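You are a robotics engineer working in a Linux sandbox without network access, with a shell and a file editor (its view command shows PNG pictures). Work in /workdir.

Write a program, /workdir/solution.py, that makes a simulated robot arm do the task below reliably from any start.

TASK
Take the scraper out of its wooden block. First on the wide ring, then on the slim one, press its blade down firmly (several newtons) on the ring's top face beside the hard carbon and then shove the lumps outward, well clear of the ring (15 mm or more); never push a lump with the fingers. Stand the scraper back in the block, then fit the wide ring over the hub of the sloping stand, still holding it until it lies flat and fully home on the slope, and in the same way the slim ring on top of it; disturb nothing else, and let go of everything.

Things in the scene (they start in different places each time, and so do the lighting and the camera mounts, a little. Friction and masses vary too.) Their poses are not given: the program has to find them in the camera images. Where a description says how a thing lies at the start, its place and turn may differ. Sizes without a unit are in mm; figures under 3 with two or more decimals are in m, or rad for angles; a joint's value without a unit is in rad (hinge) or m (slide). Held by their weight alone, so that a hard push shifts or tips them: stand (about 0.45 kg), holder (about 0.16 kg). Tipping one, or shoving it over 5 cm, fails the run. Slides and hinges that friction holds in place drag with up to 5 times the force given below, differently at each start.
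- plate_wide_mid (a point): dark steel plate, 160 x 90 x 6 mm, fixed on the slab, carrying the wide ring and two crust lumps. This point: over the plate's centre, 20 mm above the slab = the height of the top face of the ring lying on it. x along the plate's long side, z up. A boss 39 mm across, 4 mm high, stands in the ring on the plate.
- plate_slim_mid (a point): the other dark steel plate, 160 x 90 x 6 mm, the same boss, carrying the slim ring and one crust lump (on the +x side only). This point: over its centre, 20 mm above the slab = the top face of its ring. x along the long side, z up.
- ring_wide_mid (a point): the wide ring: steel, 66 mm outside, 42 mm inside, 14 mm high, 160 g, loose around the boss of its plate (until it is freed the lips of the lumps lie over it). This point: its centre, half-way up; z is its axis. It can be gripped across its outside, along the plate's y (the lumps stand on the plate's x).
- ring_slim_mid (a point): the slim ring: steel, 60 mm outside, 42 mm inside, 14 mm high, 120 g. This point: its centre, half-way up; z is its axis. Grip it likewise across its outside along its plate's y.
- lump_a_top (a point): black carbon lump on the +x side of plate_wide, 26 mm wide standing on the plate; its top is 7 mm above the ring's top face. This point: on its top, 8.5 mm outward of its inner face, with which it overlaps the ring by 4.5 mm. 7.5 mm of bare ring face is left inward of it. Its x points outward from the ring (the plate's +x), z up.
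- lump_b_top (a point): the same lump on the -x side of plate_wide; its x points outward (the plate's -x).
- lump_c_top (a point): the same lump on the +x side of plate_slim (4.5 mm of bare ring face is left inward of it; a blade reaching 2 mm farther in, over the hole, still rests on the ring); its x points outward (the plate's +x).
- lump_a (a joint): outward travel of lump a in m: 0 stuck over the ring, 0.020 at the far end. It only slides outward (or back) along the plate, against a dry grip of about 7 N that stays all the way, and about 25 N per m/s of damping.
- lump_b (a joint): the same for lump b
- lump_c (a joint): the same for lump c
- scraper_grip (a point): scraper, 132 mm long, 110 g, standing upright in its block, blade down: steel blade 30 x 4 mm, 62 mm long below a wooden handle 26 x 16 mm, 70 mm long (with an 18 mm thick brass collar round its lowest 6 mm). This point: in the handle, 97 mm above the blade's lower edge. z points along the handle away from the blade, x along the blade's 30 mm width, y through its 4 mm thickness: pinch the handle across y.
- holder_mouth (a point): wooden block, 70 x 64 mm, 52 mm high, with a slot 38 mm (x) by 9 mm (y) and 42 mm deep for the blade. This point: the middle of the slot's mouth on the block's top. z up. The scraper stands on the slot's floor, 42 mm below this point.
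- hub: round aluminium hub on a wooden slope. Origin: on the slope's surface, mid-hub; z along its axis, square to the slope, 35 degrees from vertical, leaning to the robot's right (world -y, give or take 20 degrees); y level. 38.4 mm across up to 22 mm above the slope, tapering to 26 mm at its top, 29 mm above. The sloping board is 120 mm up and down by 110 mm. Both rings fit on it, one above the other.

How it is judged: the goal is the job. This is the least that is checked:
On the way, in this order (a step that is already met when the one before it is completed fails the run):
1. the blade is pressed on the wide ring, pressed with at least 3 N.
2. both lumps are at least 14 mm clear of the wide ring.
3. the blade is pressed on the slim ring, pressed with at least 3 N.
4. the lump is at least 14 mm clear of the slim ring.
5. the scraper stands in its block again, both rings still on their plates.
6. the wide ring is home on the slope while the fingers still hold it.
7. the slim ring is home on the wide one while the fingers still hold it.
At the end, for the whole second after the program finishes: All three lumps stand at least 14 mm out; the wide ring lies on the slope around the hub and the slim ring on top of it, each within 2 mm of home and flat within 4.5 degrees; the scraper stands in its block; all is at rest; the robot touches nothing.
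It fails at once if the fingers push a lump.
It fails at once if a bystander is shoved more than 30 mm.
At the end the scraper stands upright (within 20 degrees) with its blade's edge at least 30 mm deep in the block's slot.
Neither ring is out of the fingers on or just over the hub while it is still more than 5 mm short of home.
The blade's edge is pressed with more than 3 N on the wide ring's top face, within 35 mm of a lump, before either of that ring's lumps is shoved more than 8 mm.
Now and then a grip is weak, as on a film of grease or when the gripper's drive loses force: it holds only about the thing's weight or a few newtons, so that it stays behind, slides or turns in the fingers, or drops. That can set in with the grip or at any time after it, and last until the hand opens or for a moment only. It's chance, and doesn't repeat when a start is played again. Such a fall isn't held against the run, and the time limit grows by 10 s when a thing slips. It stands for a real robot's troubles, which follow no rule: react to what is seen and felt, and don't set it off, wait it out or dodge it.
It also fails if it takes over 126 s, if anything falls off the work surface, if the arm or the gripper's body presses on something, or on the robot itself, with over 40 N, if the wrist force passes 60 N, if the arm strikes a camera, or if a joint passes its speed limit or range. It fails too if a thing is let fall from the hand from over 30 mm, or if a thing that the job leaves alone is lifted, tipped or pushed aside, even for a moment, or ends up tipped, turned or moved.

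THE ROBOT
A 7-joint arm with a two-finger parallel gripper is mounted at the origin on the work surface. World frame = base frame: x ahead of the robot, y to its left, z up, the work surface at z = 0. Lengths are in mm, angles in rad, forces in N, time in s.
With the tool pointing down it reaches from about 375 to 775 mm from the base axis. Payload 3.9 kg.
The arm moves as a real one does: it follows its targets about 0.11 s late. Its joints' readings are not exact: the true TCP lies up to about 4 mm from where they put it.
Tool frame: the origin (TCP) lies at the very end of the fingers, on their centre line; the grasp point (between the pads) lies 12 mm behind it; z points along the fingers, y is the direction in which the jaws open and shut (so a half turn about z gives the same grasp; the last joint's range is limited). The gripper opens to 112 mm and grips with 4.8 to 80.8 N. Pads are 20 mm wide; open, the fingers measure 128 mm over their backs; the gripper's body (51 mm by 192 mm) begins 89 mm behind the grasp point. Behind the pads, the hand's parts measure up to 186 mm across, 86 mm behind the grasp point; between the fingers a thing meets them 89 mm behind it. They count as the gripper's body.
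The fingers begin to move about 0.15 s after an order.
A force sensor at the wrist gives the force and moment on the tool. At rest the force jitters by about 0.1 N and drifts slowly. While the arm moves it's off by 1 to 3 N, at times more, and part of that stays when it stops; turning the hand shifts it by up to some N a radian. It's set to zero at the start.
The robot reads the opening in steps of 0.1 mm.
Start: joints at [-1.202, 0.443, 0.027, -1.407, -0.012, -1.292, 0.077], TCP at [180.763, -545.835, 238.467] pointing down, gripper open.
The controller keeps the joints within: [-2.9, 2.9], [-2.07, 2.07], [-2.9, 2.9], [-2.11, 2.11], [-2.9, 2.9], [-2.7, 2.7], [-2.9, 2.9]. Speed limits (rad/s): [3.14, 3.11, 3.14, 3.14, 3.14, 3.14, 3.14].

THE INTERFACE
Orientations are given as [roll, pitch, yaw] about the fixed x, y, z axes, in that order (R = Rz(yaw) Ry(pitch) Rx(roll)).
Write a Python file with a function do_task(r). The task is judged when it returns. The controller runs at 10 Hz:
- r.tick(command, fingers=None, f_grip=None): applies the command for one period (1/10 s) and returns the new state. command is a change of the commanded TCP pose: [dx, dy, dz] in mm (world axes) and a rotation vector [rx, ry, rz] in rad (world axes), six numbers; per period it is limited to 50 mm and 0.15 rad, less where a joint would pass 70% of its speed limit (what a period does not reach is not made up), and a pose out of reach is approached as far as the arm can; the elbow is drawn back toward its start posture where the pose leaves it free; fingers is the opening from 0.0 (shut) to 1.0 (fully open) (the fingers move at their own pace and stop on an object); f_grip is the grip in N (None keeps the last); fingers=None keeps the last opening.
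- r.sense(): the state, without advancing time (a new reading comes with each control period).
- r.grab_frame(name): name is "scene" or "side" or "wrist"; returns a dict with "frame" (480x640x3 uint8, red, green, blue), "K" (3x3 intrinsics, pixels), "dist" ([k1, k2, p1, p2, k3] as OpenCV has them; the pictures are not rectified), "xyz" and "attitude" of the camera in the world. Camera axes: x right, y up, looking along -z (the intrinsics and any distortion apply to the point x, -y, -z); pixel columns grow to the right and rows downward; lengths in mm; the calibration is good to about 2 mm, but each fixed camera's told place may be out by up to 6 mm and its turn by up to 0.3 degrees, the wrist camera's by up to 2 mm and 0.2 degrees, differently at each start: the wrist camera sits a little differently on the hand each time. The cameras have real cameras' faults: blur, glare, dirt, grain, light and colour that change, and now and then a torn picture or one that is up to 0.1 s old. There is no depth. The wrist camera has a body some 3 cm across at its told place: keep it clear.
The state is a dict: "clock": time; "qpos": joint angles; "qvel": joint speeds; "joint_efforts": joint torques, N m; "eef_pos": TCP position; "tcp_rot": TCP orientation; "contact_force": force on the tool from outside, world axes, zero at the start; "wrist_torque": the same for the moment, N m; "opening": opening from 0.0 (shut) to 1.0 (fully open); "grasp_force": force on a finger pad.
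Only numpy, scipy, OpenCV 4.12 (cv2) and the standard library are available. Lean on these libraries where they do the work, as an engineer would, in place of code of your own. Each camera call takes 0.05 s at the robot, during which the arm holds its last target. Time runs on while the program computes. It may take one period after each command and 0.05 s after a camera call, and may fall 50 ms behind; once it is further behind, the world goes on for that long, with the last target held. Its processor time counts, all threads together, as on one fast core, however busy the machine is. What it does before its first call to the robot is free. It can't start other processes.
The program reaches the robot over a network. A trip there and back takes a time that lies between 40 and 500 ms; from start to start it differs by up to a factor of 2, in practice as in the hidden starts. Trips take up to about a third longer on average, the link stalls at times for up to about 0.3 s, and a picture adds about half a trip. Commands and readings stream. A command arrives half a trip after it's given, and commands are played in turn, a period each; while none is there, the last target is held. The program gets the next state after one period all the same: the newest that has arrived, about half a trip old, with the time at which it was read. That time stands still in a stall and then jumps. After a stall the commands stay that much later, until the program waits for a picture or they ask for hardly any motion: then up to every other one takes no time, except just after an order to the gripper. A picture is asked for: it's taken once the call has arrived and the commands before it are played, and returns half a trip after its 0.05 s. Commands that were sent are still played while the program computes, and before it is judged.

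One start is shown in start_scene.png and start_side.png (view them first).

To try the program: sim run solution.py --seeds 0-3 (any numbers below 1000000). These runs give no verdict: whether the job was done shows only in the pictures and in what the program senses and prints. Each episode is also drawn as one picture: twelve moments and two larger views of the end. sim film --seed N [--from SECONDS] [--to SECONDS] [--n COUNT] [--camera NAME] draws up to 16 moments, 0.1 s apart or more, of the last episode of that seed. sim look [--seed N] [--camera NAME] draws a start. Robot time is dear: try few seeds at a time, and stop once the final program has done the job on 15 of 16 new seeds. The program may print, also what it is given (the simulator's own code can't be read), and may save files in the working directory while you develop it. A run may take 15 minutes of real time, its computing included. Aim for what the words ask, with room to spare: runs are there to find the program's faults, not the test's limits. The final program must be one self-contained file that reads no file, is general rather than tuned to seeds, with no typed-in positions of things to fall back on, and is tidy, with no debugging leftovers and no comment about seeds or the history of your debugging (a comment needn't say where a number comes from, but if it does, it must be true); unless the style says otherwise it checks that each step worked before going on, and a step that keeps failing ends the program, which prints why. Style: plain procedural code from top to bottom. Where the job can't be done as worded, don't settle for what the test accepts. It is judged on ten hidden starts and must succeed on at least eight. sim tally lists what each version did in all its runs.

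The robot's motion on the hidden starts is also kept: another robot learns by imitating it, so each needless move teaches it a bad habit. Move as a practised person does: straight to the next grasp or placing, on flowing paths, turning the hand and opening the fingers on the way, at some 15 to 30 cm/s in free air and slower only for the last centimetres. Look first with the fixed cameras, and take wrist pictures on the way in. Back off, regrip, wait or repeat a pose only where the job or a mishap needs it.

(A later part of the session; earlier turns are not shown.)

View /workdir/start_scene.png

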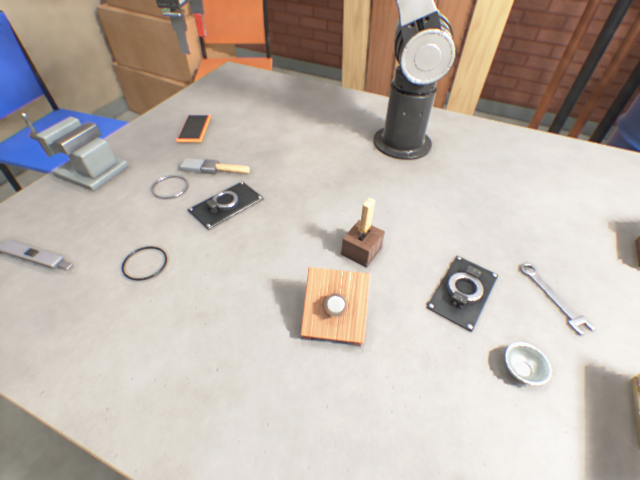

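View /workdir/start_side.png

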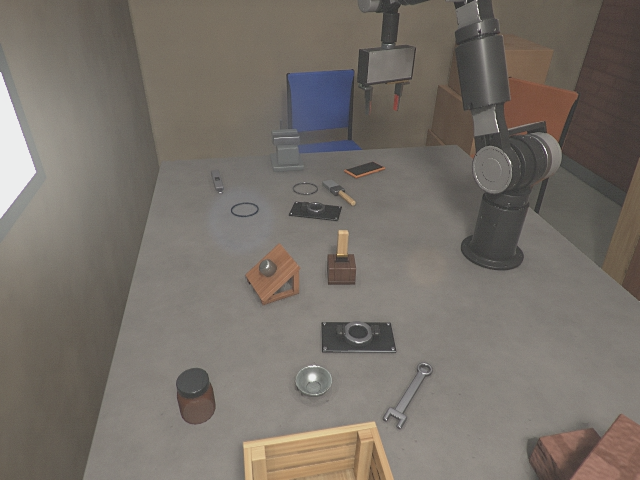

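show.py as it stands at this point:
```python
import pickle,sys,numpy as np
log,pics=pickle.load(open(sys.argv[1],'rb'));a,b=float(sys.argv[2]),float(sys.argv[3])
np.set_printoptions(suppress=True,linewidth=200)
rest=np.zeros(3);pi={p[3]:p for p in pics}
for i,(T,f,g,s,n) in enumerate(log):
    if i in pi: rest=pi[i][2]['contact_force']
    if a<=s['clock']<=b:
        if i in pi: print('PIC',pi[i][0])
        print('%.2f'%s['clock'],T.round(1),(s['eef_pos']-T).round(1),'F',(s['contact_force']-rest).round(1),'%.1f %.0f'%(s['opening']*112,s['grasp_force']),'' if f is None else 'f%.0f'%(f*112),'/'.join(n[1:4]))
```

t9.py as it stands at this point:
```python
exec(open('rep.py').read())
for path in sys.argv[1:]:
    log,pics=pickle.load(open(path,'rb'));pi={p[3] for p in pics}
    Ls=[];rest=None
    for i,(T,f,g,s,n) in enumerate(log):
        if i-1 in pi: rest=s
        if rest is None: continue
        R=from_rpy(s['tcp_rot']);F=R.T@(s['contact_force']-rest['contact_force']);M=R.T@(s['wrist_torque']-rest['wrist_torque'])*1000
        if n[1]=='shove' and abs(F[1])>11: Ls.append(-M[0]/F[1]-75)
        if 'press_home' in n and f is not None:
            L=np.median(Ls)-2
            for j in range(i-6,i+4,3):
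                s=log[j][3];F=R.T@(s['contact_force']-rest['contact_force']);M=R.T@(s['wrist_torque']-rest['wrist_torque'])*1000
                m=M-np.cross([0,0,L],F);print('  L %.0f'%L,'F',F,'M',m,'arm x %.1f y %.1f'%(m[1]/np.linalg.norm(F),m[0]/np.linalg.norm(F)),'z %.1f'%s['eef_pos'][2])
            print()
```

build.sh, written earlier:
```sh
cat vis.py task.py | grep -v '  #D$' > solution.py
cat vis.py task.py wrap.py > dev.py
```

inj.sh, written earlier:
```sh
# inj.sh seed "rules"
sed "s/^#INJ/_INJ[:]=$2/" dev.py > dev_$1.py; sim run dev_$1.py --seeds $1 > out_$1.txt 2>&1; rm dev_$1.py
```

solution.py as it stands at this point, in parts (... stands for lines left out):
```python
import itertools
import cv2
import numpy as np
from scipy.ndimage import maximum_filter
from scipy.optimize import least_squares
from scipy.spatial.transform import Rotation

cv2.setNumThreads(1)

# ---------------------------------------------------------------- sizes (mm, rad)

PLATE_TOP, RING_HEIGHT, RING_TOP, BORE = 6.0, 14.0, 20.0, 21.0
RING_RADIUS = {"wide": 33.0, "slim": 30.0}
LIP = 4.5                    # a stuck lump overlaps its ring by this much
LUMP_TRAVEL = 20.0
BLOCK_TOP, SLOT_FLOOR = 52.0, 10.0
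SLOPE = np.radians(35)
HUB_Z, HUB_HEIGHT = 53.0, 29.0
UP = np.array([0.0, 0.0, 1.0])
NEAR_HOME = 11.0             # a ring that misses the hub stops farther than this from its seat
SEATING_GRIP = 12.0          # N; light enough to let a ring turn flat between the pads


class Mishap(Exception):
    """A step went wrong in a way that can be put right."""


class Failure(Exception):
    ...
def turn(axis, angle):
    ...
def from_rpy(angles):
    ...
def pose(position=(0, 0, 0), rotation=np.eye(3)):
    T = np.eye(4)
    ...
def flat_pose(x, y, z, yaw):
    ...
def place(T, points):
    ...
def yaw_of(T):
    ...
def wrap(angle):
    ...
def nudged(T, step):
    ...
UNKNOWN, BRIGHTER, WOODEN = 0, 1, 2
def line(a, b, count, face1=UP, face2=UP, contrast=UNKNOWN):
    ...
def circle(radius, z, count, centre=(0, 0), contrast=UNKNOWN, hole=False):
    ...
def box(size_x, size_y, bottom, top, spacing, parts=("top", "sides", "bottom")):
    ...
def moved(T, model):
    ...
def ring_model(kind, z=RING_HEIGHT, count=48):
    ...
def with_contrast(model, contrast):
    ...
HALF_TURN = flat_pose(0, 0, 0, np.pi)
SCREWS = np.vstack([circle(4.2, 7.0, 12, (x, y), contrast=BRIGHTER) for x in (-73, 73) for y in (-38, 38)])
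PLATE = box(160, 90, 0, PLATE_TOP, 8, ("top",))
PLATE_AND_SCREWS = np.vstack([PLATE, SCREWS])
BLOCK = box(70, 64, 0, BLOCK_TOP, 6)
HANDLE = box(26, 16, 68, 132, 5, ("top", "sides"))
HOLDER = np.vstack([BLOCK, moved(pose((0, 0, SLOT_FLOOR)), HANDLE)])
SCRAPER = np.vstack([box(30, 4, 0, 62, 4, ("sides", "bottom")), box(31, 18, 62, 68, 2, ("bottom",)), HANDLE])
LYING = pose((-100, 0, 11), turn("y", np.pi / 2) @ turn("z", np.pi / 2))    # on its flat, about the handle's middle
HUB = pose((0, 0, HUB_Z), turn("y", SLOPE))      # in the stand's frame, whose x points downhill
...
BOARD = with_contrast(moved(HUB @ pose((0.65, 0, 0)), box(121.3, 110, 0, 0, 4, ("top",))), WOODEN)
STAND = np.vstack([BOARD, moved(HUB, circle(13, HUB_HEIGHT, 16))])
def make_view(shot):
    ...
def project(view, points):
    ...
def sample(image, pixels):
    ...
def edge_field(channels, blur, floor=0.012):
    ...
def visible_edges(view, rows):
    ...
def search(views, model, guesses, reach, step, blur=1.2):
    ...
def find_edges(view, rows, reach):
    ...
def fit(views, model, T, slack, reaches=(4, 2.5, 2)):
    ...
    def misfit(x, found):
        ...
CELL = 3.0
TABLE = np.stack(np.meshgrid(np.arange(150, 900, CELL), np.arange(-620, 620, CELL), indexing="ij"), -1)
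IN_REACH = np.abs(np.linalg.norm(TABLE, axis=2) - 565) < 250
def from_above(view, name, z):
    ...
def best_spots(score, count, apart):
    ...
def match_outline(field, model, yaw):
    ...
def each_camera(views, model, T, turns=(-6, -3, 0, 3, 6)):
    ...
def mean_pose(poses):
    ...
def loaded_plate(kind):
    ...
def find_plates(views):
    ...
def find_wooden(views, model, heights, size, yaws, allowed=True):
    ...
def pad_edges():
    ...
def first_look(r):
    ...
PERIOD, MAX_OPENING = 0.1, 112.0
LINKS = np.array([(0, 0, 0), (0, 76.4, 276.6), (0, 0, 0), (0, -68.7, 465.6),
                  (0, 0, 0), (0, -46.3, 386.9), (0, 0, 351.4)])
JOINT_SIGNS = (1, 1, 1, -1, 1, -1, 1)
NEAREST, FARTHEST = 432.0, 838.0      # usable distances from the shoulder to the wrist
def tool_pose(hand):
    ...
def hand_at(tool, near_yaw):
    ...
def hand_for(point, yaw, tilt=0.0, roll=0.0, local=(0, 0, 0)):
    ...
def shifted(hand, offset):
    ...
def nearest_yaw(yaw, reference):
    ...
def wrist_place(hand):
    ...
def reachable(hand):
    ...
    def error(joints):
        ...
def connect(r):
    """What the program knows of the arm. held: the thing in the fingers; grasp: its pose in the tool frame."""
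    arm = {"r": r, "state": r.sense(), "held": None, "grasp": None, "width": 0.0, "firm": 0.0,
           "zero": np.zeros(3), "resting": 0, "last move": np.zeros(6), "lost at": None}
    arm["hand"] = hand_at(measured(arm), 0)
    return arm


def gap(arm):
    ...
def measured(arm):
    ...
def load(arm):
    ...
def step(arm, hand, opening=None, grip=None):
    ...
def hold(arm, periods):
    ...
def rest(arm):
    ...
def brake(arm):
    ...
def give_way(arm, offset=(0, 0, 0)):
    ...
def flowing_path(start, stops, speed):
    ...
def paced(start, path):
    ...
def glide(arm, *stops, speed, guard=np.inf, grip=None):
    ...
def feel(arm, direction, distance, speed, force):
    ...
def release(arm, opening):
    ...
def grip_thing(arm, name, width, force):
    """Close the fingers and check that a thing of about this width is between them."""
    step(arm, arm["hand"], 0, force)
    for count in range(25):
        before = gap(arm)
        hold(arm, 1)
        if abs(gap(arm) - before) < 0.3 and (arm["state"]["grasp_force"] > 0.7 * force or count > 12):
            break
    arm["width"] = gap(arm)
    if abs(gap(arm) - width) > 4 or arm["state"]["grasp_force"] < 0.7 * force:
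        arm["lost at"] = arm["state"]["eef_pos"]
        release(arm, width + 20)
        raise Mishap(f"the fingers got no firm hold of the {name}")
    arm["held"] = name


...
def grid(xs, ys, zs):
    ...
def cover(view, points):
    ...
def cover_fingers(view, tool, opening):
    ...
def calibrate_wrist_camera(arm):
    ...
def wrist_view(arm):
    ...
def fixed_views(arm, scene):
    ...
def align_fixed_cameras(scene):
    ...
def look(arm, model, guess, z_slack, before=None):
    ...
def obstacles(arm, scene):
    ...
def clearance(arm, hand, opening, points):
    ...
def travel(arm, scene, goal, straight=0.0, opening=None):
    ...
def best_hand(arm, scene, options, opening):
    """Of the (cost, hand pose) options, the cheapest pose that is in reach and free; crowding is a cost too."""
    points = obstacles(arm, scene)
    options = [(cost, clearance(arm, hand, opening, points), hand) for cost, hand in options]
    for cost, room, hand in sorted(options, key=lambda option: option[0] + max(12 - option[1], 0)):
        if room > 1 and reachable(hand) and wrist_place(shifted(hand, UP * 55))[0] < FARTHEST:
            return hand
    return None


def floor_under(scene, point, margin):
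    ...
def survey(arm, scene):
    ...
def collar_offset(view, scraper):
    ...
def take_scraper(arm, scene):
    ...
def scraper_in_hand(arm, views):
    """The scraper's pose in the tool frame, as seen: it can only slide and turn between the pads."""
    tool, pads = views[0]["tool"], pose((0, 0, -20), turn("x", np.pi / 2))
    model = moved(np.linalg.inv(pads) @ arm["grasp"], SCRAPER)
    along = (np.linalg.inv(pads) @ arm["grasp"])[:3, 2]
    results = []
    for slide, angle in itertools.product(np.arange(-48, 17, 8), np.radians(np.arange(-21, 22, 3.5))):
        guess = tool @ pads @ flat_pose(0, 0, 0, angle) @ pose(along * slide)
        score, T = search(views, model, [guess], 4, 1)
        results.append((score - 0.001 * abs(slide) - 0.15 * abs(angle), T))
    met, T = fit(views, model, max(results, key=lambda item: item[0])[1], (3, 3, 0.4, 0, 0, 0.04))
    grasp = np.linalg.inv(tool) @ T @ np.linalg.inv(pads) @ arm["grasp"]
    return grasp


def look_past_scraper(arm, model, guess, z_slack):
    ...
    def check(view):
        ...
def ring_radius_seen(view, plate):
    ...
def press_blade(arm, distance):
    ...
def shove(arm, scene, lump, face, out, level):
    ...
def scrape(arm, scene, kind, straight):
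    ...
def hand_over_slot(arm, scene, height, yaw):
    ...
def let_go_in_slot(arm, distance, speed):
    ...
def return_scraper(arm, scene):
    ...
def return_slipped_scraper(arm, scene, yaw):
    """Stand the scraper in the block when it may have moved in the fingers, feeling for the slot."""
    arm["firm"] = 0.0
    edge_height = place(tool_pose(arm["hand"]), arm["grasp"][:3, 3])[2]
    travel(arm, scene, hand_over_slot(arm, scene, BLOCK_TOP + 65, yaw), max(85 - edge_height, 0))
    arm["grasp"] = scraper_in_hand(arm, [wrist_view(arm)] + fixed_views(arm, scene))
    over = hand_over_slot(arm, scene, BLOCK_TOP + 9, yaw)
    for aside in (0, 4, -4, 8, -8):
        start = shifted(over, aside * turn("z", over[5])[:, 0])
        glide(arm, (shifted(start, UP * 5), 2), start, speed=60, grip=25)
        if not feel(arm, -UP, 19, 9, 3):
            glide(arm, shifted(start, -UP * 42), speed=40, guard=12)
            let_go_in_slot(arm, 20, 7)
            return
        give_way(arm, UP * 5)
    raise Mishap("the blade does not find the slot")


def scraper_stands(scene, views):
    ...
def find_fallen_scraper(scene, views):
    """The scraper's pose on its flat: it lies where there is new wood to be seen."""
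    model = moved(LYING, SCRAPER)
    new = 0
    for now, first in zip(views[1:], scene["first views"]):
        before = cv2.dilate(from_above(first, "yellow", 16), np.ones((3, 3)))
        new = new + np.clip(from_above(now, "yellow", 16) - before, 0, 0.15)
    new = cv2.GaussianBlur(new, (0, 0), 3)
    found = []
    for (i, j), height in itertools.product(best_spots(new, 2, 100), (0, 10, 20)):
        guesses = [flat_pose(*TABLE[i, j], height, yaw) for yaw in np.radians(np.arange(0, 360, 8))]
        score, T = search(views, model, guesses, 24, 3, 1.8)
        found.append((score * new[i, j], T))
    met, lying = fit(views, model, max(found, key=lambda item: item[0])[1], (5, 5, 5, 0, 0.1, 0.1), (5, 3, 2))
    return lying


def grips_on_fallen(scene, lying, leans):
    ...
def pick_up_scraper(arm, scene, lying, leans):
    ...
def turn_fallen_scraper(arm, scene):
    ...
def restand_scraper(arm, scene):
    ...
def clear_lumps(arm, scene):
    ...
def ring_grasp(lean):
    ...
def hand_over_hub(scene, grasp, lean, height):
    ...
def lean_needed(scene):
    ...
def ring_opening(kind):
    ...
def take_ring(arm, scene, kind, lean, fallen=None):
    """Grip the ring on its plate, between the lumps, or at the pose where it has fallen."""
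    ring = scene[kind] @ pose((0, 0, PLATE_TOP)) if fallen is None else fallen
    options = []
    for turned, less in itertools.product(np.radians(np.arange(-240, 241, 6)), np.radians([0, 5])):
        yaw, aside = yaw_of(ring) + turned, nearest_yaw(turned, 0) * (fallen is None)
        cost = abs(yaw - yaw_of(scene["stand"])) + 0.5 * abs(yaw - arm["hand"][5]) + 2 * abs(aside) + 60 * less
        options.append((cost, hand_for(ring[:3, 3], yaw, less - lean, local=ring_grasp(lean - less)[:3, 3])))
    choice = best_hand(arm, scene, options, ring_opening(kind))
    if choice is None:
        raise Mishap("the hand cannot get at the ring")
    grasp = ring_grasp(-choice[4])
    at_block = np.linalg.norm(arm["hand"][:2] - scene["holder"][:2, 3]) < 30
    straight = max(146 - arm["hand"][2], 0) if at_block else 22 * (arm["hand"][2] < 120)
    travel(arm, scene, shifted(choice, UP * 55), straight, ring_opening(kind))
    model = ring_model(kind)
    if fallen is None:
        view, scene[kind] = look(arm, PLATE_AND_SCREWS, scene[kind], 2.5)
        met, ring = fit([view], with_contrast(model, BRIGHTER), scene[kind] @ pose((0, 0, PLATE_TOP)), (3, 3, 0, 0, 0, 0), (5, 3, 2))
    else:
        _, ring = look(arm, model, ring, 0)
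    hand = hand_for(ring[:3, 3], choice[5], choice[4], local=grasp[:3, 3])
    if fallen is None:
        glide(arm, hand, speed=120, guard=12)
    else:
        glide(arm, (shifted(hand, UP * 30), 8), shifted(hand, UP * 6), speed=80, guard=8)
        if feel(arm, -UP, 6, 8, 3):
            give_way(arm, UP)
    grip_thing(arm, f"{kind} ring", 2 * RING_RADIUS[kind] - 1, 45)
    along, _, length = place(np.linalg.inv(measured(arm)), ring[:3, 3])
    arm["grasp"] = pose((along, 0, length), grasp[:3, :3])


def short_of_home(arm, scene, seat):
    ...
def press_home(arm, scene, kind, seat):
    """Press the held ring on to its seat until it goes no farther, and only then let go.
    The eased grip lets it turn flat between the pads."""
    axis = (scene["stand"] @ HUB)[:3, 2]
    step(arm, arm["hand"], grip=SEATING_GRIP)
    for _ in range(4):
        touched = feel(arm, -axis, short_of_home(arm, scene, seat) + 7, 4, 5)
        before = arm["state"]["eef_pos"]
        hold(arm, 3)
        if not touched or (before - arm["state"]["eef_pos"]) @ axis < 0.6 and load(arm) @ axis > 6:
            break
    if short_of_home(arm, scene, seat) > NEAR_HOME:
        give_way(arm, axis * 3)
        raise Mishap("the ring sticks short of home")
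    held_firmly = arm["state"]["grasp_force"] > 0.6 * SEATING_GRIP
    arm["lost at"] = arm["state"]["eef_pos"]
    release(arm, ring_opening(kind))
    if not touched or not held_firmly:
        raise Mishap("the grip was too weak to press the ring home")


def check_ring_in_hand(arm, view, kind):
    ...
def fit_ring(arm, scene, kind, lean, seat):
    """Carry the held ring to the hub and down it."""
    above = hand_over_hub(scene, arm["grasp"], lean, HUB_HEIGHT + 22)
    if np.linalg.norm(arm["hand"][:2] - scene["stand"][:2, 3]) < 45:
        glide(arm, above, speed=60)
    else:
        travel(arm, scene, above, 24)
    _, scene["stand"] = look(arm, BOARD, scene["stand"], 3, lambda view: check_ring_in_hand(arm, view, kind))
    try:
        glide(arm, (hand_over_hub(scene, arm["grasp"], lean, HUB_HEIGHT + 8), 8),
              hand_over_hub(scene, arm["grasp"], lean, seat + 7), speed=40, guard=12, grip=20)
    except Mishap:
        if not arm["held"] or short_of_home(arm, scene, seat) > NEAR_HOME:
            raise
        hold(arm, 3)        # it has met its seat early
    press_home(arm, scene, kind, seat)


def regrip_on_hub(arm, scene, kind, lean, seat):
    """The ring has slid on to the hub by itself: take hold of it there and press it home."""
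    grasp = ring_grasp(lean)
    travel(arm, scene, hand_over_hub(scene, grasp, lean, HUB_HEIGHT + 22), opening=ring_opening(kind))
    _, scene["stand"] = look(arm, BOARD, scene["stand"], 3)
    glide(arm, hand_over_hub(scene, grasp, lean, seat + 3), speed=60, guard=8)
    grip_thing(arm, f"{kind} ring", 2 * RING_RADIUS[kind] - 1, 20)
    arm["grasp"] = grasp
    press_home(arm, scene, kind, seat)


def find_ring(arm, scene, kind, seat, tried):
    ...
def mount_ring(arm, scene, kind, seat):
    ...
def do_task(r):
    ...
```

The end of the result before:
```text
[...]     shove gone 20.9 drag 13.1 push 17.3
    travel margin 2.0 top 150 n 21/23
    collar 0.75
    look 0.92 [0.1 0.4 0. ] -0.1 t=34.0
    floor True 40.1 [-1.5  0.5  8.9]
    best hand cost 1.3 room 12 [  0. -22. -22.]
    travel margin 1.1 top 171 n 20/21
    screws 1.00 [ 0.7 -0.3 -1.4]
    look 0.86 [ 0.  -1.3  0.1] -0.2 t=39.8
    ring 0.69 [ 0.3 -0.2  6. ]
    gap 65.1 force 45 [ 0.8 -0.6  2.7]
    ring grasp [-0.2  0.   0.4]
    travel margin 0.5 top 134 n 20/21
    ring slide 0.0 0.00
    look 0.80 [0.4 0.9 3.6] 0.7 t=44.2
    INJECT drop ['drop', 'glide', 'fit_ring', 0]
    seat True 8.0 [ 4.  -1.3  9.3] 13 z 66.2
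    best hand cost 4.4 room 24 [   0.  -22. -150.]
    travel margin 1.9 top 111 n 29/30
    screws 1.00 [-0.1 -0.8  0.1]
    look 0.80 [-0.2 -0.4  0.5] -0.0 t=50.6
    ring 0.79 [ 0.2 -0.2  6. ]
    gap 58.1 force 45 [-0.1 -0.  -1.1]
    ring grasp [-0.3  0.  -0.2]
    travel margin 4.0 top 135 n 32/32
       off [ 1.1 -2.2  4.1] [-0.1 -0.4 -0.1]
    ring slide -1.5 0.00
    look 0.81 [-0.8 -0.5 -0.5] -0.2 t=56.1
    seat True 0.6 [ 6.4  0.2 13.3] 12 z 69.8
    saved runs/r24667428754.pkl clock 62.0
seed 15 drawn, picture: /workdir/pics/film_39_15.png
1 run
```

```bash
cd /workdir && python show.py runs/r24667428754.pkl 44.8 48.5 | cut -c1-130; python t9.py runs/r24667428754.pkl;  python show.py runs/r24706691303.pkl 27 33 | awk 'NR%2==0' | cut -c1-130; python -c "
import pickle,numpy as np
log,p=pickle.load(open('runs/r24706691303.pkl','rb'))
for l in log:
    if 28<l[3]['clock']<33: print('%.1f'%l[3]['clock'],l[3]['qpos'].round(2))
" | awk 'NR%3==0'; sim film --seed 16 --from 8 --to 34 --n 16 --camera side
```

View /workdir/pics/film_39_15.png

```text
44.82 [716.8  87.9  83.6] [ 7.3 -1.8  8.3] F [ 0.  -0.2 -0.1] 63.6 20  glide/fit_ring/mount_ring
44.92 [714.5  88.1  80.3] [ 7.3 -1.   9.6] F [ 0.1 -0.4 -0.5] 63.6 20  glide/fit_ring/mount_ring
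45.02 [712.2  88.4  77. ] [ 7.5 -0.8 11. ] F [-0.1 -0.6 -0.4] 63.6 20  glide/fit_ring/mount_ring
45.12 [710.   88.6  73.7] [ 7.5 -1.2 11.2] F [ 0.1 -0.7  0.2] 63.6 20  glide/fit_ring/mount_ring
45.23 [707.7  88.9  70.4] [ 7.4 -1.2 11.2] F [-0.1 -0.1 -0. ] 63.6 20 f70 glide/fit_ring/mount_ring
45.32 [705.6  89.1  67.4] [ 7.5 -1.3 11.2] F [-0.1 -0.7 -0.2] 63.6 20  glide/fit_ring/mount_ring
45.42 [704.3  89.3  65.6] [ 6.3 -1.2  9.4] F [ 0.2 -0.4  0.6] 63.6 20  glide/fit_ring/mount_ring
45.52 [704.   89.3  65.2] [ 4.5 -1.1  6.9] F [-0.  -0.5  0.3] 64.1 5 f0 glide/fit_ring/mount_ring
45.62 [704.   89.3  65.2] [ 2.2 -1.1  3.9] F [-0.  -0.2  1.3] 69.5 0  glide/fit_ring/mount_ring
45.73 [704.   89.3  65.2] [ 0.7 -1.   1.9] F [-0.2 -0.4  1.1] 70.2 0  press_home/fit_ring/mount_ring
45.81 [703.8  89.3  64.9] [ 0.5 -0.9  1.4] F [-0.3 -0.4  1.3] 70.2 0  feel/press_home/fit_ring
45.91 [703.6  89.3  64.5] [ 0.6 -0.8  1.5] F [-0.4  1.3  2.3] 62.0 12  feel/press_home/fit_ring
46.02 [703.3  89.4  64.2] [ 1.2 -0.7  2.2] F [0.9 1.4 3.4] 60.1 11  feel/press_home/fit_ring
46.12 [703.1  89.4  63.9] [ 1.4 -0.8  2.4] F [1.7 0.6 6.5] 60.1 12  feel/press_home/fit_ring
46.22 [703.1  89.4  63.9] [ 1.3 -0.7  2.3] F [ 2.6 -0.   7.6] 60.1 13  hold/press_home/fit_ring
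46.33 [703.1  89.4  63.9] [ 1.3 -0.7  2.3] F [ 3.1 -0.9  8.6] 60.1 13  hold/press_home/fit_ring
46.42 [703.1  89.4  63.9] [ 1.3 -0.7  2.3] F [ 3.6 -1.5  9.1] 60.1 13  hold/press_home/fit_ring
46.50 [703.1  89.4  63.9] [ 1.2 -0.7  2.3] F [ 3.8 -1.7  8.8] 60.1 13 f84 release/press_home/fit_ring
46.62 [703.1  89.4  63.9] [ 1.2 -0.6  2.3] F [ 3.4 -1.3  8.9] 60.1 13  hold/release/press_home
46.72 [703.1  89.4  63.9] [ 1.2 -0.6  2.3] F [ 3.3 -1.7  9.2] 60.1 13  hold/release/press_home
46.83 [703.1  89.4  63.9] [ 1.2 -0.6  2.3] F [ 4.  -0.4  8.7] 61.0 7  hold/release/press_home
46.92 [703.1  89.4  63.9] [0.3 0.2 1.5] F [-0.1  0.2  1.5] 70.7 0  hold/release/press_home
47.02 [703.1  89.4  63.9] [0.1 0.4 1.2] F [-0.2 -0.4  1.5] 81.4 0  hold/release/press_home
47.12 [703.1  89.4  64.4] [0.2 0.1 0.6] F [-0.1 -0.5  1.6] 83.7 0 f78 travel/take_ring/mount_ring
47.23 [703.1  89.4  70. ] [ 0.4 -0.1 -4.9] F [-0.3 -0.4  1.2] 83.9 0 f78 travel/take_ring/mount_ring
47.32 [703.1  89.4  84.4] [  0.5  -0.2 -19.3] F [-0.3 -0.3  1.6] 83.9 0 f78 travel/take_ring/mount_ring
47.42 [703.   89.3 100.5] [  0.6  -0.2 -35.5] F [-0.3 -0.4  1.5] 83.1 0 f78 travel/take_ring/mount_ring
47.52 [701.7  88.3 109.1] [ -0.3   0.8 -43.1] F [-0.7  0.2 -0.1] 78.9 0 f78 travel/take_ring/mount_ring
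47.62 [697.   84.7 110.8] [  3.6   4.2 -33.1] F [ 0.4 -0.6 -0.1] 78.1 0 f78 travel/take_ring/mount_ring
47.73 [688.   77.9 110.9] [ 14.3  11.1 -15.8] F [-0.2 -0.3  2.4] 78.1 0 f78 travel/take_ring/mount_ring
47.83 [675.7  68.6 110.9] [27.4 19.4 -3.2] F [ 1.6 -0.1  2.2] 78.1 0 f78 travel/take_ring/mount_ring
47.92 [662.2  58.3 110.9] [37.4 29.4  1.5] F [0.3 0.8 2.2] 78.1 0 f78 travel/take_ring/mount_ring
48.02 [648.6  48.  110.9] [43.5 34.9  1.3] F [-0.5  0.6  1.8] 78.1 0 f78 travel/take_ring/mount_ring
48.12 [635.   37.6 110.9] [45.1 35.6  1.6] F [0.2 0.9 1.8] 78.1 0 f78 travel/take_ring/mount_ring
48.22 [621.3  27.3 110.9] [47.  35.5  2.5] F [ 0.2 -0.4  0.9] 78.1 0 f78 travel/take_ring/mount_ring
48.32 [607.7  16.9 110.9] [47.5 31.9  3.2] F [ 2.1 -1.   0.5] 78.1 0 f78 travel/take_ring/mount_ring
48.42 [594.    6.5 110.9] [47.5 30.9  3.4] F [ 0.1 -0.6  0.6] 78.1 0 f78 travel/take_ring/mount_ring
  L 233 F [-0.74 -1.45 -2.44] M [ 51.85 -29.4   20.89] arm x -10.0 y 17.7 z 66.0
  L 233 F [ 1.15 -0.46 -8.26] M [-118.   -113.74  -61.56] arm x -13.6 y -14.1 z 66.2
  L 233 F [ 2.25  1.03 -9.7 ] M [-179.67 -120.18  -93.08] arm x -12.0 y -17.9 z 66.2
  L 233 F [ 2.35 -0.22 -9.64] M [ -21.22 -115.67  -54.52] arm x -11.7 y -2.1 z 66.1

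  L 233 F [ 1.5  -0.87 -0.51] M [ 71.51 -23.47  -3.83] arm x -13.0 y 39.6 z 70.8
  L 233 F [  2.6   -0.85 -10.27] M [183.78 -53.4   67.83] arm x -5.0 y 17.3 z 70.2
  L 233 F [  2.49  -0.1  -10.49] M [175.87 -59.34  46.  ] arm x -5.5 y 16.3 z 69.8
  L 233 F [ 1.96  0.05 -5.  ] M [ 57.96 -24.52  15.81] arm x -4.6 y 10.8 z 69.7

27.21 [552.2 -91.2 119.9] [ 0.7 -1.2  1.9] F [-0.1 -0.3  0.2] 25.7 25  feel/let_go_in_slot/return_slipped_scraper
27.42 [552.2 -91.2 118.5] [ 0.7 -1.2  1.8] F [-0.3 -0.1  0.2] 25.7 25  feel/let_go_in_slot/return_slipped_scraper
27.61 [552.2 -91.2 117.1] [ 0.7 -1.2  1.9] F [-0.1 -0.1  0.1] 25.7 25  feel/let_go_in_slot/return_slipped_scraper
27.82 [552.2 -91.2 115.7] [ 0.7 -1.1  1.8] F [ 0. -0.  0.] 25.7 25  feel/let_go_in_slot/return_slipped_scraper
28.02 [552.2 -91.2 114.3] [ 0.7 -1.1  1.8] F [-0.1 -0.1  0.2] 25.7 25  feel/let_go_in_slot/return_slipped_scraper
28.22 [552.2 -91.2 112.9] [ 0.7 -1.2  1.8] F [-0.3 -0.5  0.5] 25.7 25  feel/let_go_in_slot/return_slipped_scraper
28.41 [552.6 -91.7 113.4] [ 0.5 -0.4  1.2] F [-1.4 -0.7 11.4] 25.7 25  give_way/let_go_in_slot/return_slipped_scraper
28.62 [553.  -92.2 114.7] [0.2 0.3 0. ] F [-1.8 -1.4 14.9] 25.7 25 f51 release/let_go_in_slot/return_slipped_scraper
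28.81 [553.  -92.2 114.7] [0.4 0.1 0. ] F [-2.7  0.  11.9] 25.7 25  hold/release/let_go_in_slot
29.02 [553.  -92.2 114.7] [ 0.5 -0.6 -1.3] F [-0.1 -0.2  0.9] 35.3 0  hold/release/let_go_in_slot
29.21 [553.  -92.2 118.3] [ 0.5 -0.7 -5.1] F [-0.3 -0.1  1.4] 50.6 0 f46 travel/take_scraper/take_scraper
29.42 [553.  -92.2 148.7] [  0.4  -0.6 -35.5] F [-0.4 -0.1  0.8] 50.7 0 f46 travel/take_scraper/take_scraper
29.61 [553.  -92.2 202.4] [  1.   -2.7 -82.3] F [-1.  -0.6 -0.5] 46.1 0 f46 travel/take_scraper/take_scraper
29.82 [553.  -92.2 258.1] [  1.1  -1.2 -97.3] F [-0.9  1.1  0.8] 46.1 0 f46 travel/take_scraper/take_scraper
30.02 [552.9 -92.2 313.4] [  1.8  -1.1 -96.7] F [0.4 0.7 1.5] 46.1 0 f46 travel/take_scraper/take_scraper
30.21 [552.7 -92.3 353.7] [  2.6  -0.9 -83.4] F [-0.8 -0.7  0.2] 46.1 0 f46 travel/take_scraper/take_scraper
30.42 [552.5 -92.3 362.9] [  1.9  -0.9 -35.5] F [-0.8 -0.6  1.5] 46.1 0 f46 travel/take_scraper/take_scraper
30.61 [552.3 -92.4 362.2] [ 1.9 -1.9 -4.5] F [-0.6 -2.6  1.6] 46.1 0 f46 travel/take_scraper/take_scraper
30.82 [552.2 -92.4 355.6] [ 1.7 -0.9  8.9] F [ 0.8 -1.1  0.6] 46.1 0 f46 travel/take_scraper/take_scraper
31.02 [552.  -92.4 340.4] [-1.  -3.3 19.8] F [ 1.9 -1.6 -0.9] 46.1 0 f46 travel/take_scraper/take_scraper
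31.22 [551.8 -92.5 317.5] [-2.7 -2.6 30.8] F [ 2.2 -1.4 -0.8] 46.1 0 f46 travel/take_scraper/take_scraper
31.42 [551.6 -92.5 284.2] [ 0.6  1.8 51. ] F [ 2.  -1.8  0.1] 46.1 0 f46 travel/take_scraper/take_scraper
31.61 [551.3 -92.6 233.2] [ 0.8  2.3 81.8] F [ 1.3 -1.8 -0.4] 46.1 0 f46 travel/take_scraper/take_scraper
31.82 [551.1 -92.7 184.4] [-1.1  3.3 96.6] F [ 1.6 -2.7 -2.2] 46.1 0 f46 travel/take_scraper/take_scraper
32.00 [551.  -92.7 165.8] [-1.5  0.9 74.5] F [ 1.7 -7.  -1.4] 46.1 0 f46 travel/take_scraper/take_scraper
32.22 [551.  -92.7 165. ] [-1.1  1.8 28.4] F [ 1.7 -5.5 -4.7] 46.1 0 f46 travel/take_scraper/take_scraper
32.41 [551.  -92.7 165. ] [-0.8 -0.  18.8] F [ 0.7 -4.3 -3.5] 46.1 0  hold/wrist_view/look
32.89 [551.  -92.7 164.8] [-1.9  0.7 15.9] F [-0.2  0.3 -0.1] 46.1 0  glide/take_scraper/take_scraper
28.2 [-1.17  1.03  0.48 -1.82  1.17 -1.24 -2.68]
28.5 [-1.17  1.03  0.48 -1.82  1.17 -1.24 -2.69]
28.8 [-1.17  1.03  0.48 -1.82  1.17 -1.24 -2.69]
29.1 [-1.17  1.03  0.48 -1.82  1.17 -1.24 -2.68]
29.4 [-1.17  1.03  0.48 -1.82  1.17 -1.24 -2.68]
29.7 [-1.17  0.98  0.48 -1.84  1.18 -1.25 -2.65]
30.0 [-1.18  0.8   0.49 -1.87  1.22 -1.3  -2.53]
30.3 [-1.19  0.57  0.49 -1.91  1.29 -1.33 -2.38]
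30.6 [-1.13  0.19  0.41 -2.    1.34 -1.17 -2.1 ]
30.9 [-0.99 -0.04  0.37 -2.03  1.2  -0.9  -1.69]
31.2 [-0.87 -0.14  0.46 -2.03  0.82 -0.68 -1.07]
31.5 [-0.93 -0.17  0.72 -2.03  0.41 -0.62 -0.45]
31.8 [-1.08 -0.07  1.07 -2.   -0.03 -0.76  0.24]
32.1 [-0.99  0.23  1.13 -1.92 -0.33 -0.97  0.75]
32.4 [-0.86  0.31  1.   -1.88 -0.35 -0.99  0.82]
picture: /workdir/pics/part_1_16.png
```

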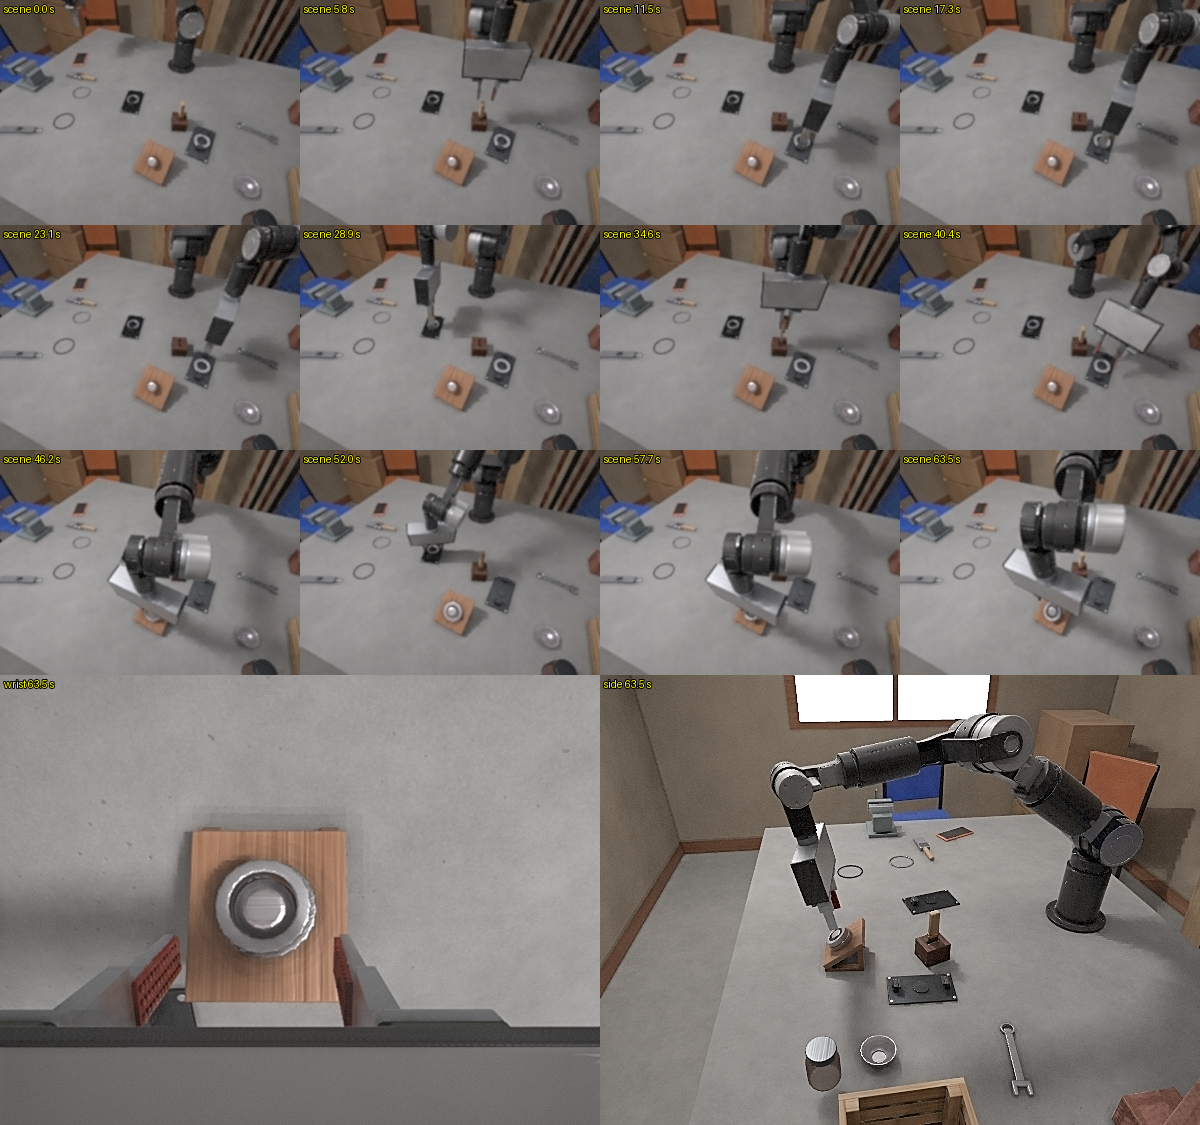

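View /workdir/pics/part_1_16.png

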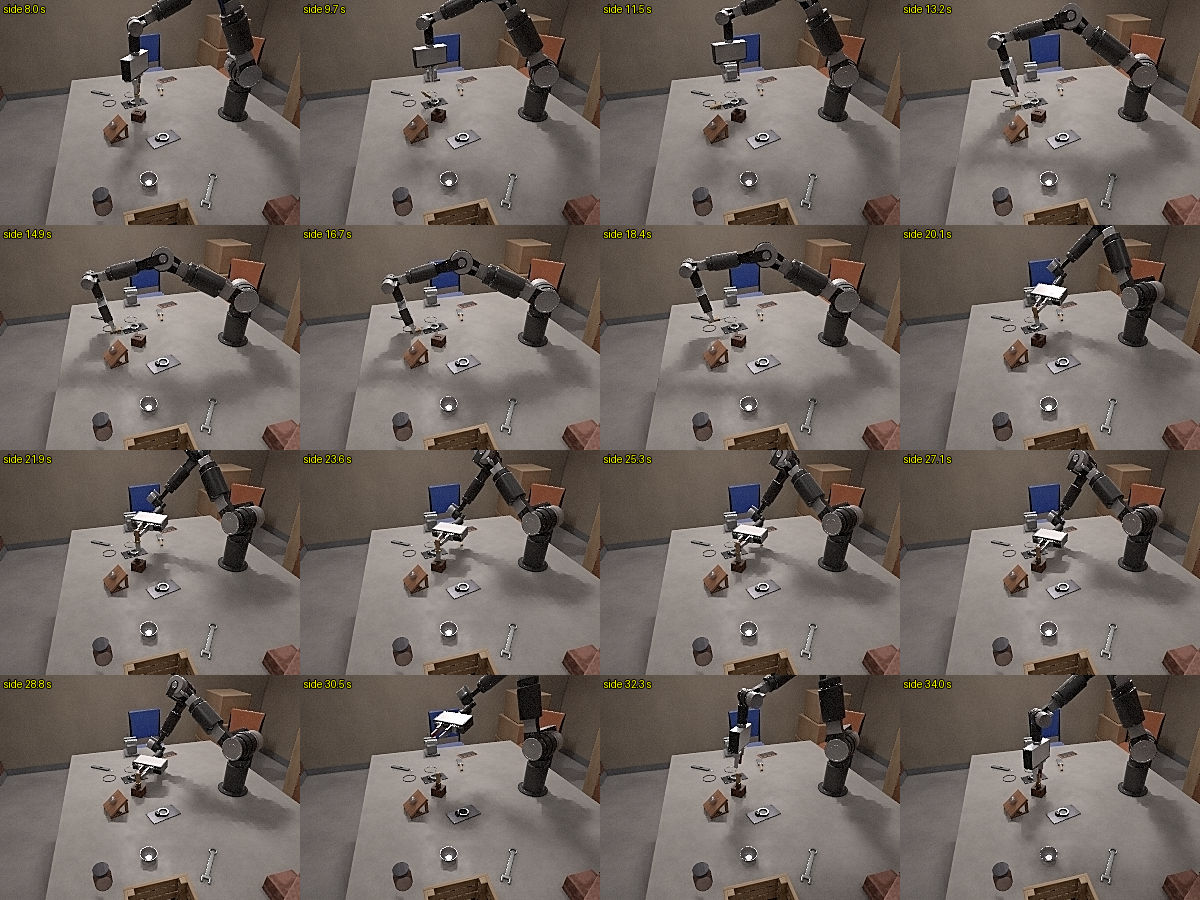

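```bash
cd /workdir && python - <<'E'
s=open('task.py').read()
def rep(a,b):
    global s
    assert a in s,a
    s=s.replace(a,b)
rep('2 * RING_RADIUS[kind] - 1, 45)','2 * RING_RADIUS[kind] - 1, RING_GRIP)')
rep('2 * RING_RADIUS[kind] - 1, 20)','2 * RING_RADIUS[kind] - 1, RING_GRIP)')
rep('speed=40, guard=12, grip=20)','speed=40, guard=12)')
rep('''    held_firmly = arm["state"]["grasp_force"] > 0.6 * SEATING_GRIP
''','''    held_firmly = arm["state"]["grasp_force"] > 0.6 * SEATING_GRIP and gap(arm) > 2 * RING_RADIUS[kind] - 3.5
''')
rep('lean, seat + 3), speed=60, guard=8)','lean, seat + 5), speed=60, guard=8)')
rep('''"last move": np.zeros(6), "lost at": None}''','''"last move": np.zeros(6), "lost at": None, "touched": False}''')
rep('''    """What the program knows of the arm. held: the thing in the fingers; grasp: its pose in the tool frame."""''',
'''    """What the program knows of the arm. hand: the commanded pose; held: the thing in the fingers;
    grasp: its pose in the tool frame; width: the opening on it; firm: the least grip that will do;
    touched: whether the blade's length below the fingers has been felt out."""''')
rep('''        met, ring = fit([view], with_contrast(model, BRIGHTER), scene[kind] @ pose((0, 0, PLATE_TOP)), (3, 3, 0, 0, 0, 0), (5, 3, 2))
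        print("ring %.2f" % met, (np''','''        on_plate = scene[kind] @ pose((0, 0, PLATE_TOP))
        _, ring = fit([view], with_contrast(model, BRIGHTER), on_plate, (3, 3, 0, 0, 0, 0), (5, 3, 2))
        print("ring %.2f" % _, (np''')
rep('''    met, lying = fit(views, model, max(found, key=lambda item: item[0])[1], (5, 5, 5, 0, 0.1, 0.1), (5, 3, 2))
    print("lying fit %.2f" % met,''','''    _, lying = fit(views, model, max(found, key=lambda item: item[0])[1], (5, 5, 5, 0, 0.1, 0.1), (5, 3, 2))
    print("lying fit %.2f" % _,''')
rep('''    met, T = fit(views, model, max(results''','''    _, T = fit(views, model, max(results''')
rep('"scraper in hand %.2f" % met','"scraper in hand %.2f" % _')
rep('for cost, room, hand in sorted','for _, room, hand in sorted'); rep('% (cost, room)','% (_, room)')
rep('''    for count in range(25):
        before = gap''','''    for count in range(25):
        before = gap''')
open('task.py','w').write(s)
s=open('vis.py').read()
rep('''SEATING_GRIP = 12.0 ''','''RING_GRIP = 24.0             # N; a ring that bumps into something gives way in the fingers
SEATING_GRIP = 12.0 ''')
s='''"""Scrape the carbon lumps off two rings, put the scraper back, and stack the rings on the sloping hub.

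The fixed cameras find the things roughly, a wrist picture on each way in places them exactly (both by
matching edge models), and every contact is made by feel. A step that goes wrong raises Mishap and is
put right and tried again; one that keeps going wrong raises Failure, which ends the program.
Lengths are in mm, angles in rad, forces in N.
"""

'''+s
rep('sizes (mm, rad)','sizes and settings')
open('vis.py','w').write(s)
E
sh build.sh; python -m pyflakes solution.py 2>&1 | head; python - <<'E'
import ast,re
src=open('/workdir/solution.py').read();t=ast.parse(src)
names=[n.name for n in t.body if isinstance(n,(ast.FunctionDef,ast.ClassDef))]+[x.id for n in t.body if isinstance(n,ast.Assign) for x in ast.walk(n.targets[0]) if isinstance(x,ast.Name)]
print([n for n in names if len(re.findall(r'\b'+n+r'\b',src))<2])
for f in ast.walk(t):
    if isinstance(f,ast.FunctionDef):
        st={x.id for x in ast.walk(f) if isinstance(x,ast.Name) and isinstance(x.ctx,ast.Store)}|{a.arg for a in f.args.args}
        ld={x.id for x in ast.walk(f) if isinstance(x,ast.Name) and isinstance(x.ctx,ast.Load)}
        if st-ld-{'_'}: print(f.name,st-ld-{'_'})
print(len(src.splitlines()),[(i+1,len(l)) for i,l in enumerate(src.splitlines()) if len(l)>120])
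E
sed -i 's/if s.drop==4: f=s.r.sense()\[.opening.\]+0.06/if s.drop==4: f=s.r.sense()["opening"]+0.1/' wrap.py; sh build.sh
sh inj.sh 14 "[['drop','glide','fit_ring',7]]" & sh inj.sh 6 "[]" & wait; cat out_14.txt out_6.txt
```

```text
['do_task']
1242 [(213, 139), (302, 123), (902, 124), (950, 128), (1001, 121), (1070, 122), (1147, 126), (1199, 128)]
seed 14: ran (81.5 s, 0.88 s of it while the program computed)
  peaks (forces smoothed over 0.04 s; joint_speed as a share of its limit): {'wrist_N': 30.27, 'joint_speed': 0.58}
  printed:
    first 0.56 0.68 0.56
    mount 1.00 [ 1.8  1.4 -0.6]
    travel margin 6.7 top 238 n 34/34
    look 0.58 [-4.2 -2.6  0. ] -0.8 t=5.5
    collar at take -0.5
    gap 15.7 force 80 [-0.1  0.2 -0.8]
    travel margin 2.0 top 172 n 23/23
    scraper, at 7 s: the grip has gone weak
    best hand cost 0.0 room 15 [ 0.  0. -2.]
    travel margin 2.0 top 192 n 10/10
    block now 0.63 was 0.63 [0. 0. 0.]
    scraper in hand 0.78 [ 2.1 -0.7  2.4] [-0.  -0.8  0. ]
    floor True 30.2 [ 0.7 -0.5  2. ]
    travel margin 13.6 top 165 n 9/9
    look 0.46 [-7.1  0.4  0. ] 0.3 t=17.7
    collar at take 2.75
    gap 15.7 force 80 [0.1 0.3 6.5]
    travel margin 2.0 top 172 n 23/23
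    collar 0.0
    screws 1.00 [0.1 0.  0.9]
    look 0.96 [-8.4 -1.1  0.6] -0.4 t=22.5
    radius wide 33.25
    touch -0.7 [-3.5  1.8 22. ]
    shove gone 21.7 drag 12.9 push 17.5
    touch 0.5 [-1.   1.3 10.3]
    shove gone 20.6 drag 10.0 push 14.3
    travel margin 2.0 top 170 n 28/28
    collar 0.25
    screws 1.00 [0.3 0.2 0.3]
    look 0.94 [-6.1 -4.2  0.4] -0.7 t=37.3
    radius slim 30.0
    side [0.74 0.65]
    touch -0.6 [-1.9  0.5 10. ]
    shove gone 21.8 drag 9.0 push 12.5
    travel margin 1.6 top 152 n 22/22
    collar 1.0
    look 0.82 [ 1.8 -0.1  0. ] 0.1 t=46.0
    floor True 41.3 [-0.3 -0.3  2.3]
    best hand cost 1.1 room 33 [  0. -28.  33.]
    travel margin 10.8 top 171 n 24/25
    screws 1.00 [ 0.6  0.4 -0.3]
    look 0.91 [2.5 1.  1.2] 0.0 t=52.5
    ring 0.82 [-0.1 -0.6  6. ]
    gap 65.7 force 24 [ 0.   0.1 -1.6]
    ring grasp [-0.4  0.   0.4]
    travel margin 4.0 top 135 n 22/23
    ring slide 0.0 0.00
    look 0.72 [-2.1  1.5  4. ] -1.3 t=57.1
    INJECT drop ['drop', 'glide', 'fit_ring', 0]
    wide ring, at 59 s: it slipped out of the fingers
    travel margin 12.5 top 185 n 11/11
    block now 0.56 was 0.56 [-0.1 -1.5  0. ]
    ring places [(np.float64(0.71), [715.0, -54.0, 57.0]), (np.float64(0.38), [663.0, -311.0, 0.0]), (np.float64(0.36), [546.0, -380.0, 0.0]), (np.float64(0.22), [537.0, 409.0, 0.0]), (np.float64(0.15), [600.0, 121.0, 0.0])]
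    travel margin 19.6 top 185 n 10/10
    look 0.79 [-1.8 -1.  -1.2] -0.6 t=62.9
    gap 63.9 force 22 [0.7 0.5 0.8]
    seat True 5.1 [ 2.5 -1.   8.7] 13 z 62.9
    best hand cost 0.1 room 35 [  0. -28.   1.]
    travel margin 8.4 top 143 n 25/25
    screws 1.00 [ 0.8 -0.2 -0.8]
    look 0.90 [ 1.6 -0.2  0.1] -0.0 t=69.5
    ring 0.79 [ 0.1 -0.2  6. ]
    gap 59.4 force 24 [-0.8  0.5 -1. ]
    ring grasp [0.6 0.  0.4]
    travel margin 4.0 top 116 n 23/23
    ring slide 0.0 0.00
    look 0.76 [ 0.3 -0.4  0.6] 0.3 t=74.1
    seat True 1.1 [ 3.8 -0.1  8.3] 12 z 72.0
    saved runs/r24947555527.pkl clock 80.0
seed 14 drawn, picture: /workdir/pics/film_41_14.png
1 run
seed 6: ran (74.78 s, 0.72 s of it while the program computed)
  peaks (forces smoothed over 0.04 s; joint_speed as a share of its limit): {'wrist_N': 29.86, 'joint_speed': 0.45}
  printed:
    first 0.56 0.71 0.53
    mount 1.00 [1. 1. 1.]
    travel margin 6.9 top 238 n 29/29
    look 0.42 [-4.5 -1.1  0. ] -0.1 t=5.0
    collar at take -1.0
    gap 15.7 force 80 [ 0.1  0.1 -1. ]
    travel margin 2.0 top 190 n 23/24
    scraper, at 7 s: the grip has gone weak
    best hand cost 0.0 room 15 [ 0.  0. 17.]
    travel margin 2.0 top 192 n 10/10
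    block now 0.58 was 0.58 [0. 0. 0.]
    scraper in hand 0.79 [ 2.8 -0.6 -1.5] [-0.  -0.6  0. ]
    floor True 40.5 [-0.4  0.3  6.6]
    travel margin 13.8 top 165 n 9/9
    look 0.40 [-0.9 -0.4  0. ] -2.3 t=18.8
    collar at take -1.0
    gap 15.7 force 80 [0.2 0.8 7.6]
    travel margin 2.0 top 190 n 23/24
    collar 0.25
    screws 1.00 [-0.1 -0.1  0.8]
    look 0.94 [-5.3 -2.6  1. ] 0.5 t=23.7
    radius wide 32.75
    touch -1.5 [-1.  -0.1  8. ]
    shove gone 21.5 drag 13.1 push 16.8
    touch 0.4 [-1.3  0.9  8.2]
    shove gone 20.8 drag 14.2 push 18.3
    travel margin 0.5 top 188 n 26/26
    collar 1.0
    screws 1.00 [-0.3 -0.5 -0.1]
    look 0.81 [-4.3 -3.5  0.8] -0.1 t=38.8
    radius slim 29.5
    side [0.73 0.64]
    touch -0.3 [-1.6  0.7  9.4]
    shove gone 21.5 drag 12.6 push 17.0
    travel margin 1.9 top 152 n 19/19
    collar 1.75
    look 0.36 [-3.7  1.   0. ] 2.5 t=46.8
    floor True 40.6 [-0.8  0.   6.6]
    best hand cost 0.1 room 34 [ 0. -7.  9.]
    travel margin 12.0 top 171 n 23/23
    screws 1.00 [-0.   0.   1.3]
    look 0.97 [ 0.8 -1.  -1.8] -0.1 t=53.0
    ring 0.89 [-0.5 -0.1  6. ]
    gap 66.1 force 24 [-0.3  0.2  0.2]
    ring grasp [-0.   0.   0.3]
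    travel margin 4.0 top 112 n 17/17
    ring slide 0.0 0.00
    look 0.60 [-4.3  0.8  1. ] -1.0 t=57.0
    seat True 3.1 [ 4.9  1.  10.1] 12 z 58.9
    best hand cost 0.6 room 41 [  0.  -7. -18.]
    travel margin 6.9 top 122 n 20/20
       off [1.7 0.3 4.3] [ 0.1 -0.4  0. ]
    screws 1.00 [-0.1  0.1  0.6]
    look 1.00 [ 0.7 -1.  -1.5] -0.2 t=63.5
    ring 0.89 [-0.2 -0.1  6. ]
    gap 59.4 force 24 [-0.9  0.4  3.1]
    ring grasp [-0.   0.   0.1]
    travel margin 3.7 top 112 n 20/20
    ring slide 0.0 0.00
    look 0.66 [ 0.4 -0.4 -0.1] -0.0 t=67.8
    seat True 3.0 [ 5.2  0.6 11.2] 12 z 70.0
    saved runs/r24907199811.pkl clock 73.3
seed 6 drawn, picture: /workdir/pics/film_40_6.png
1 run
```

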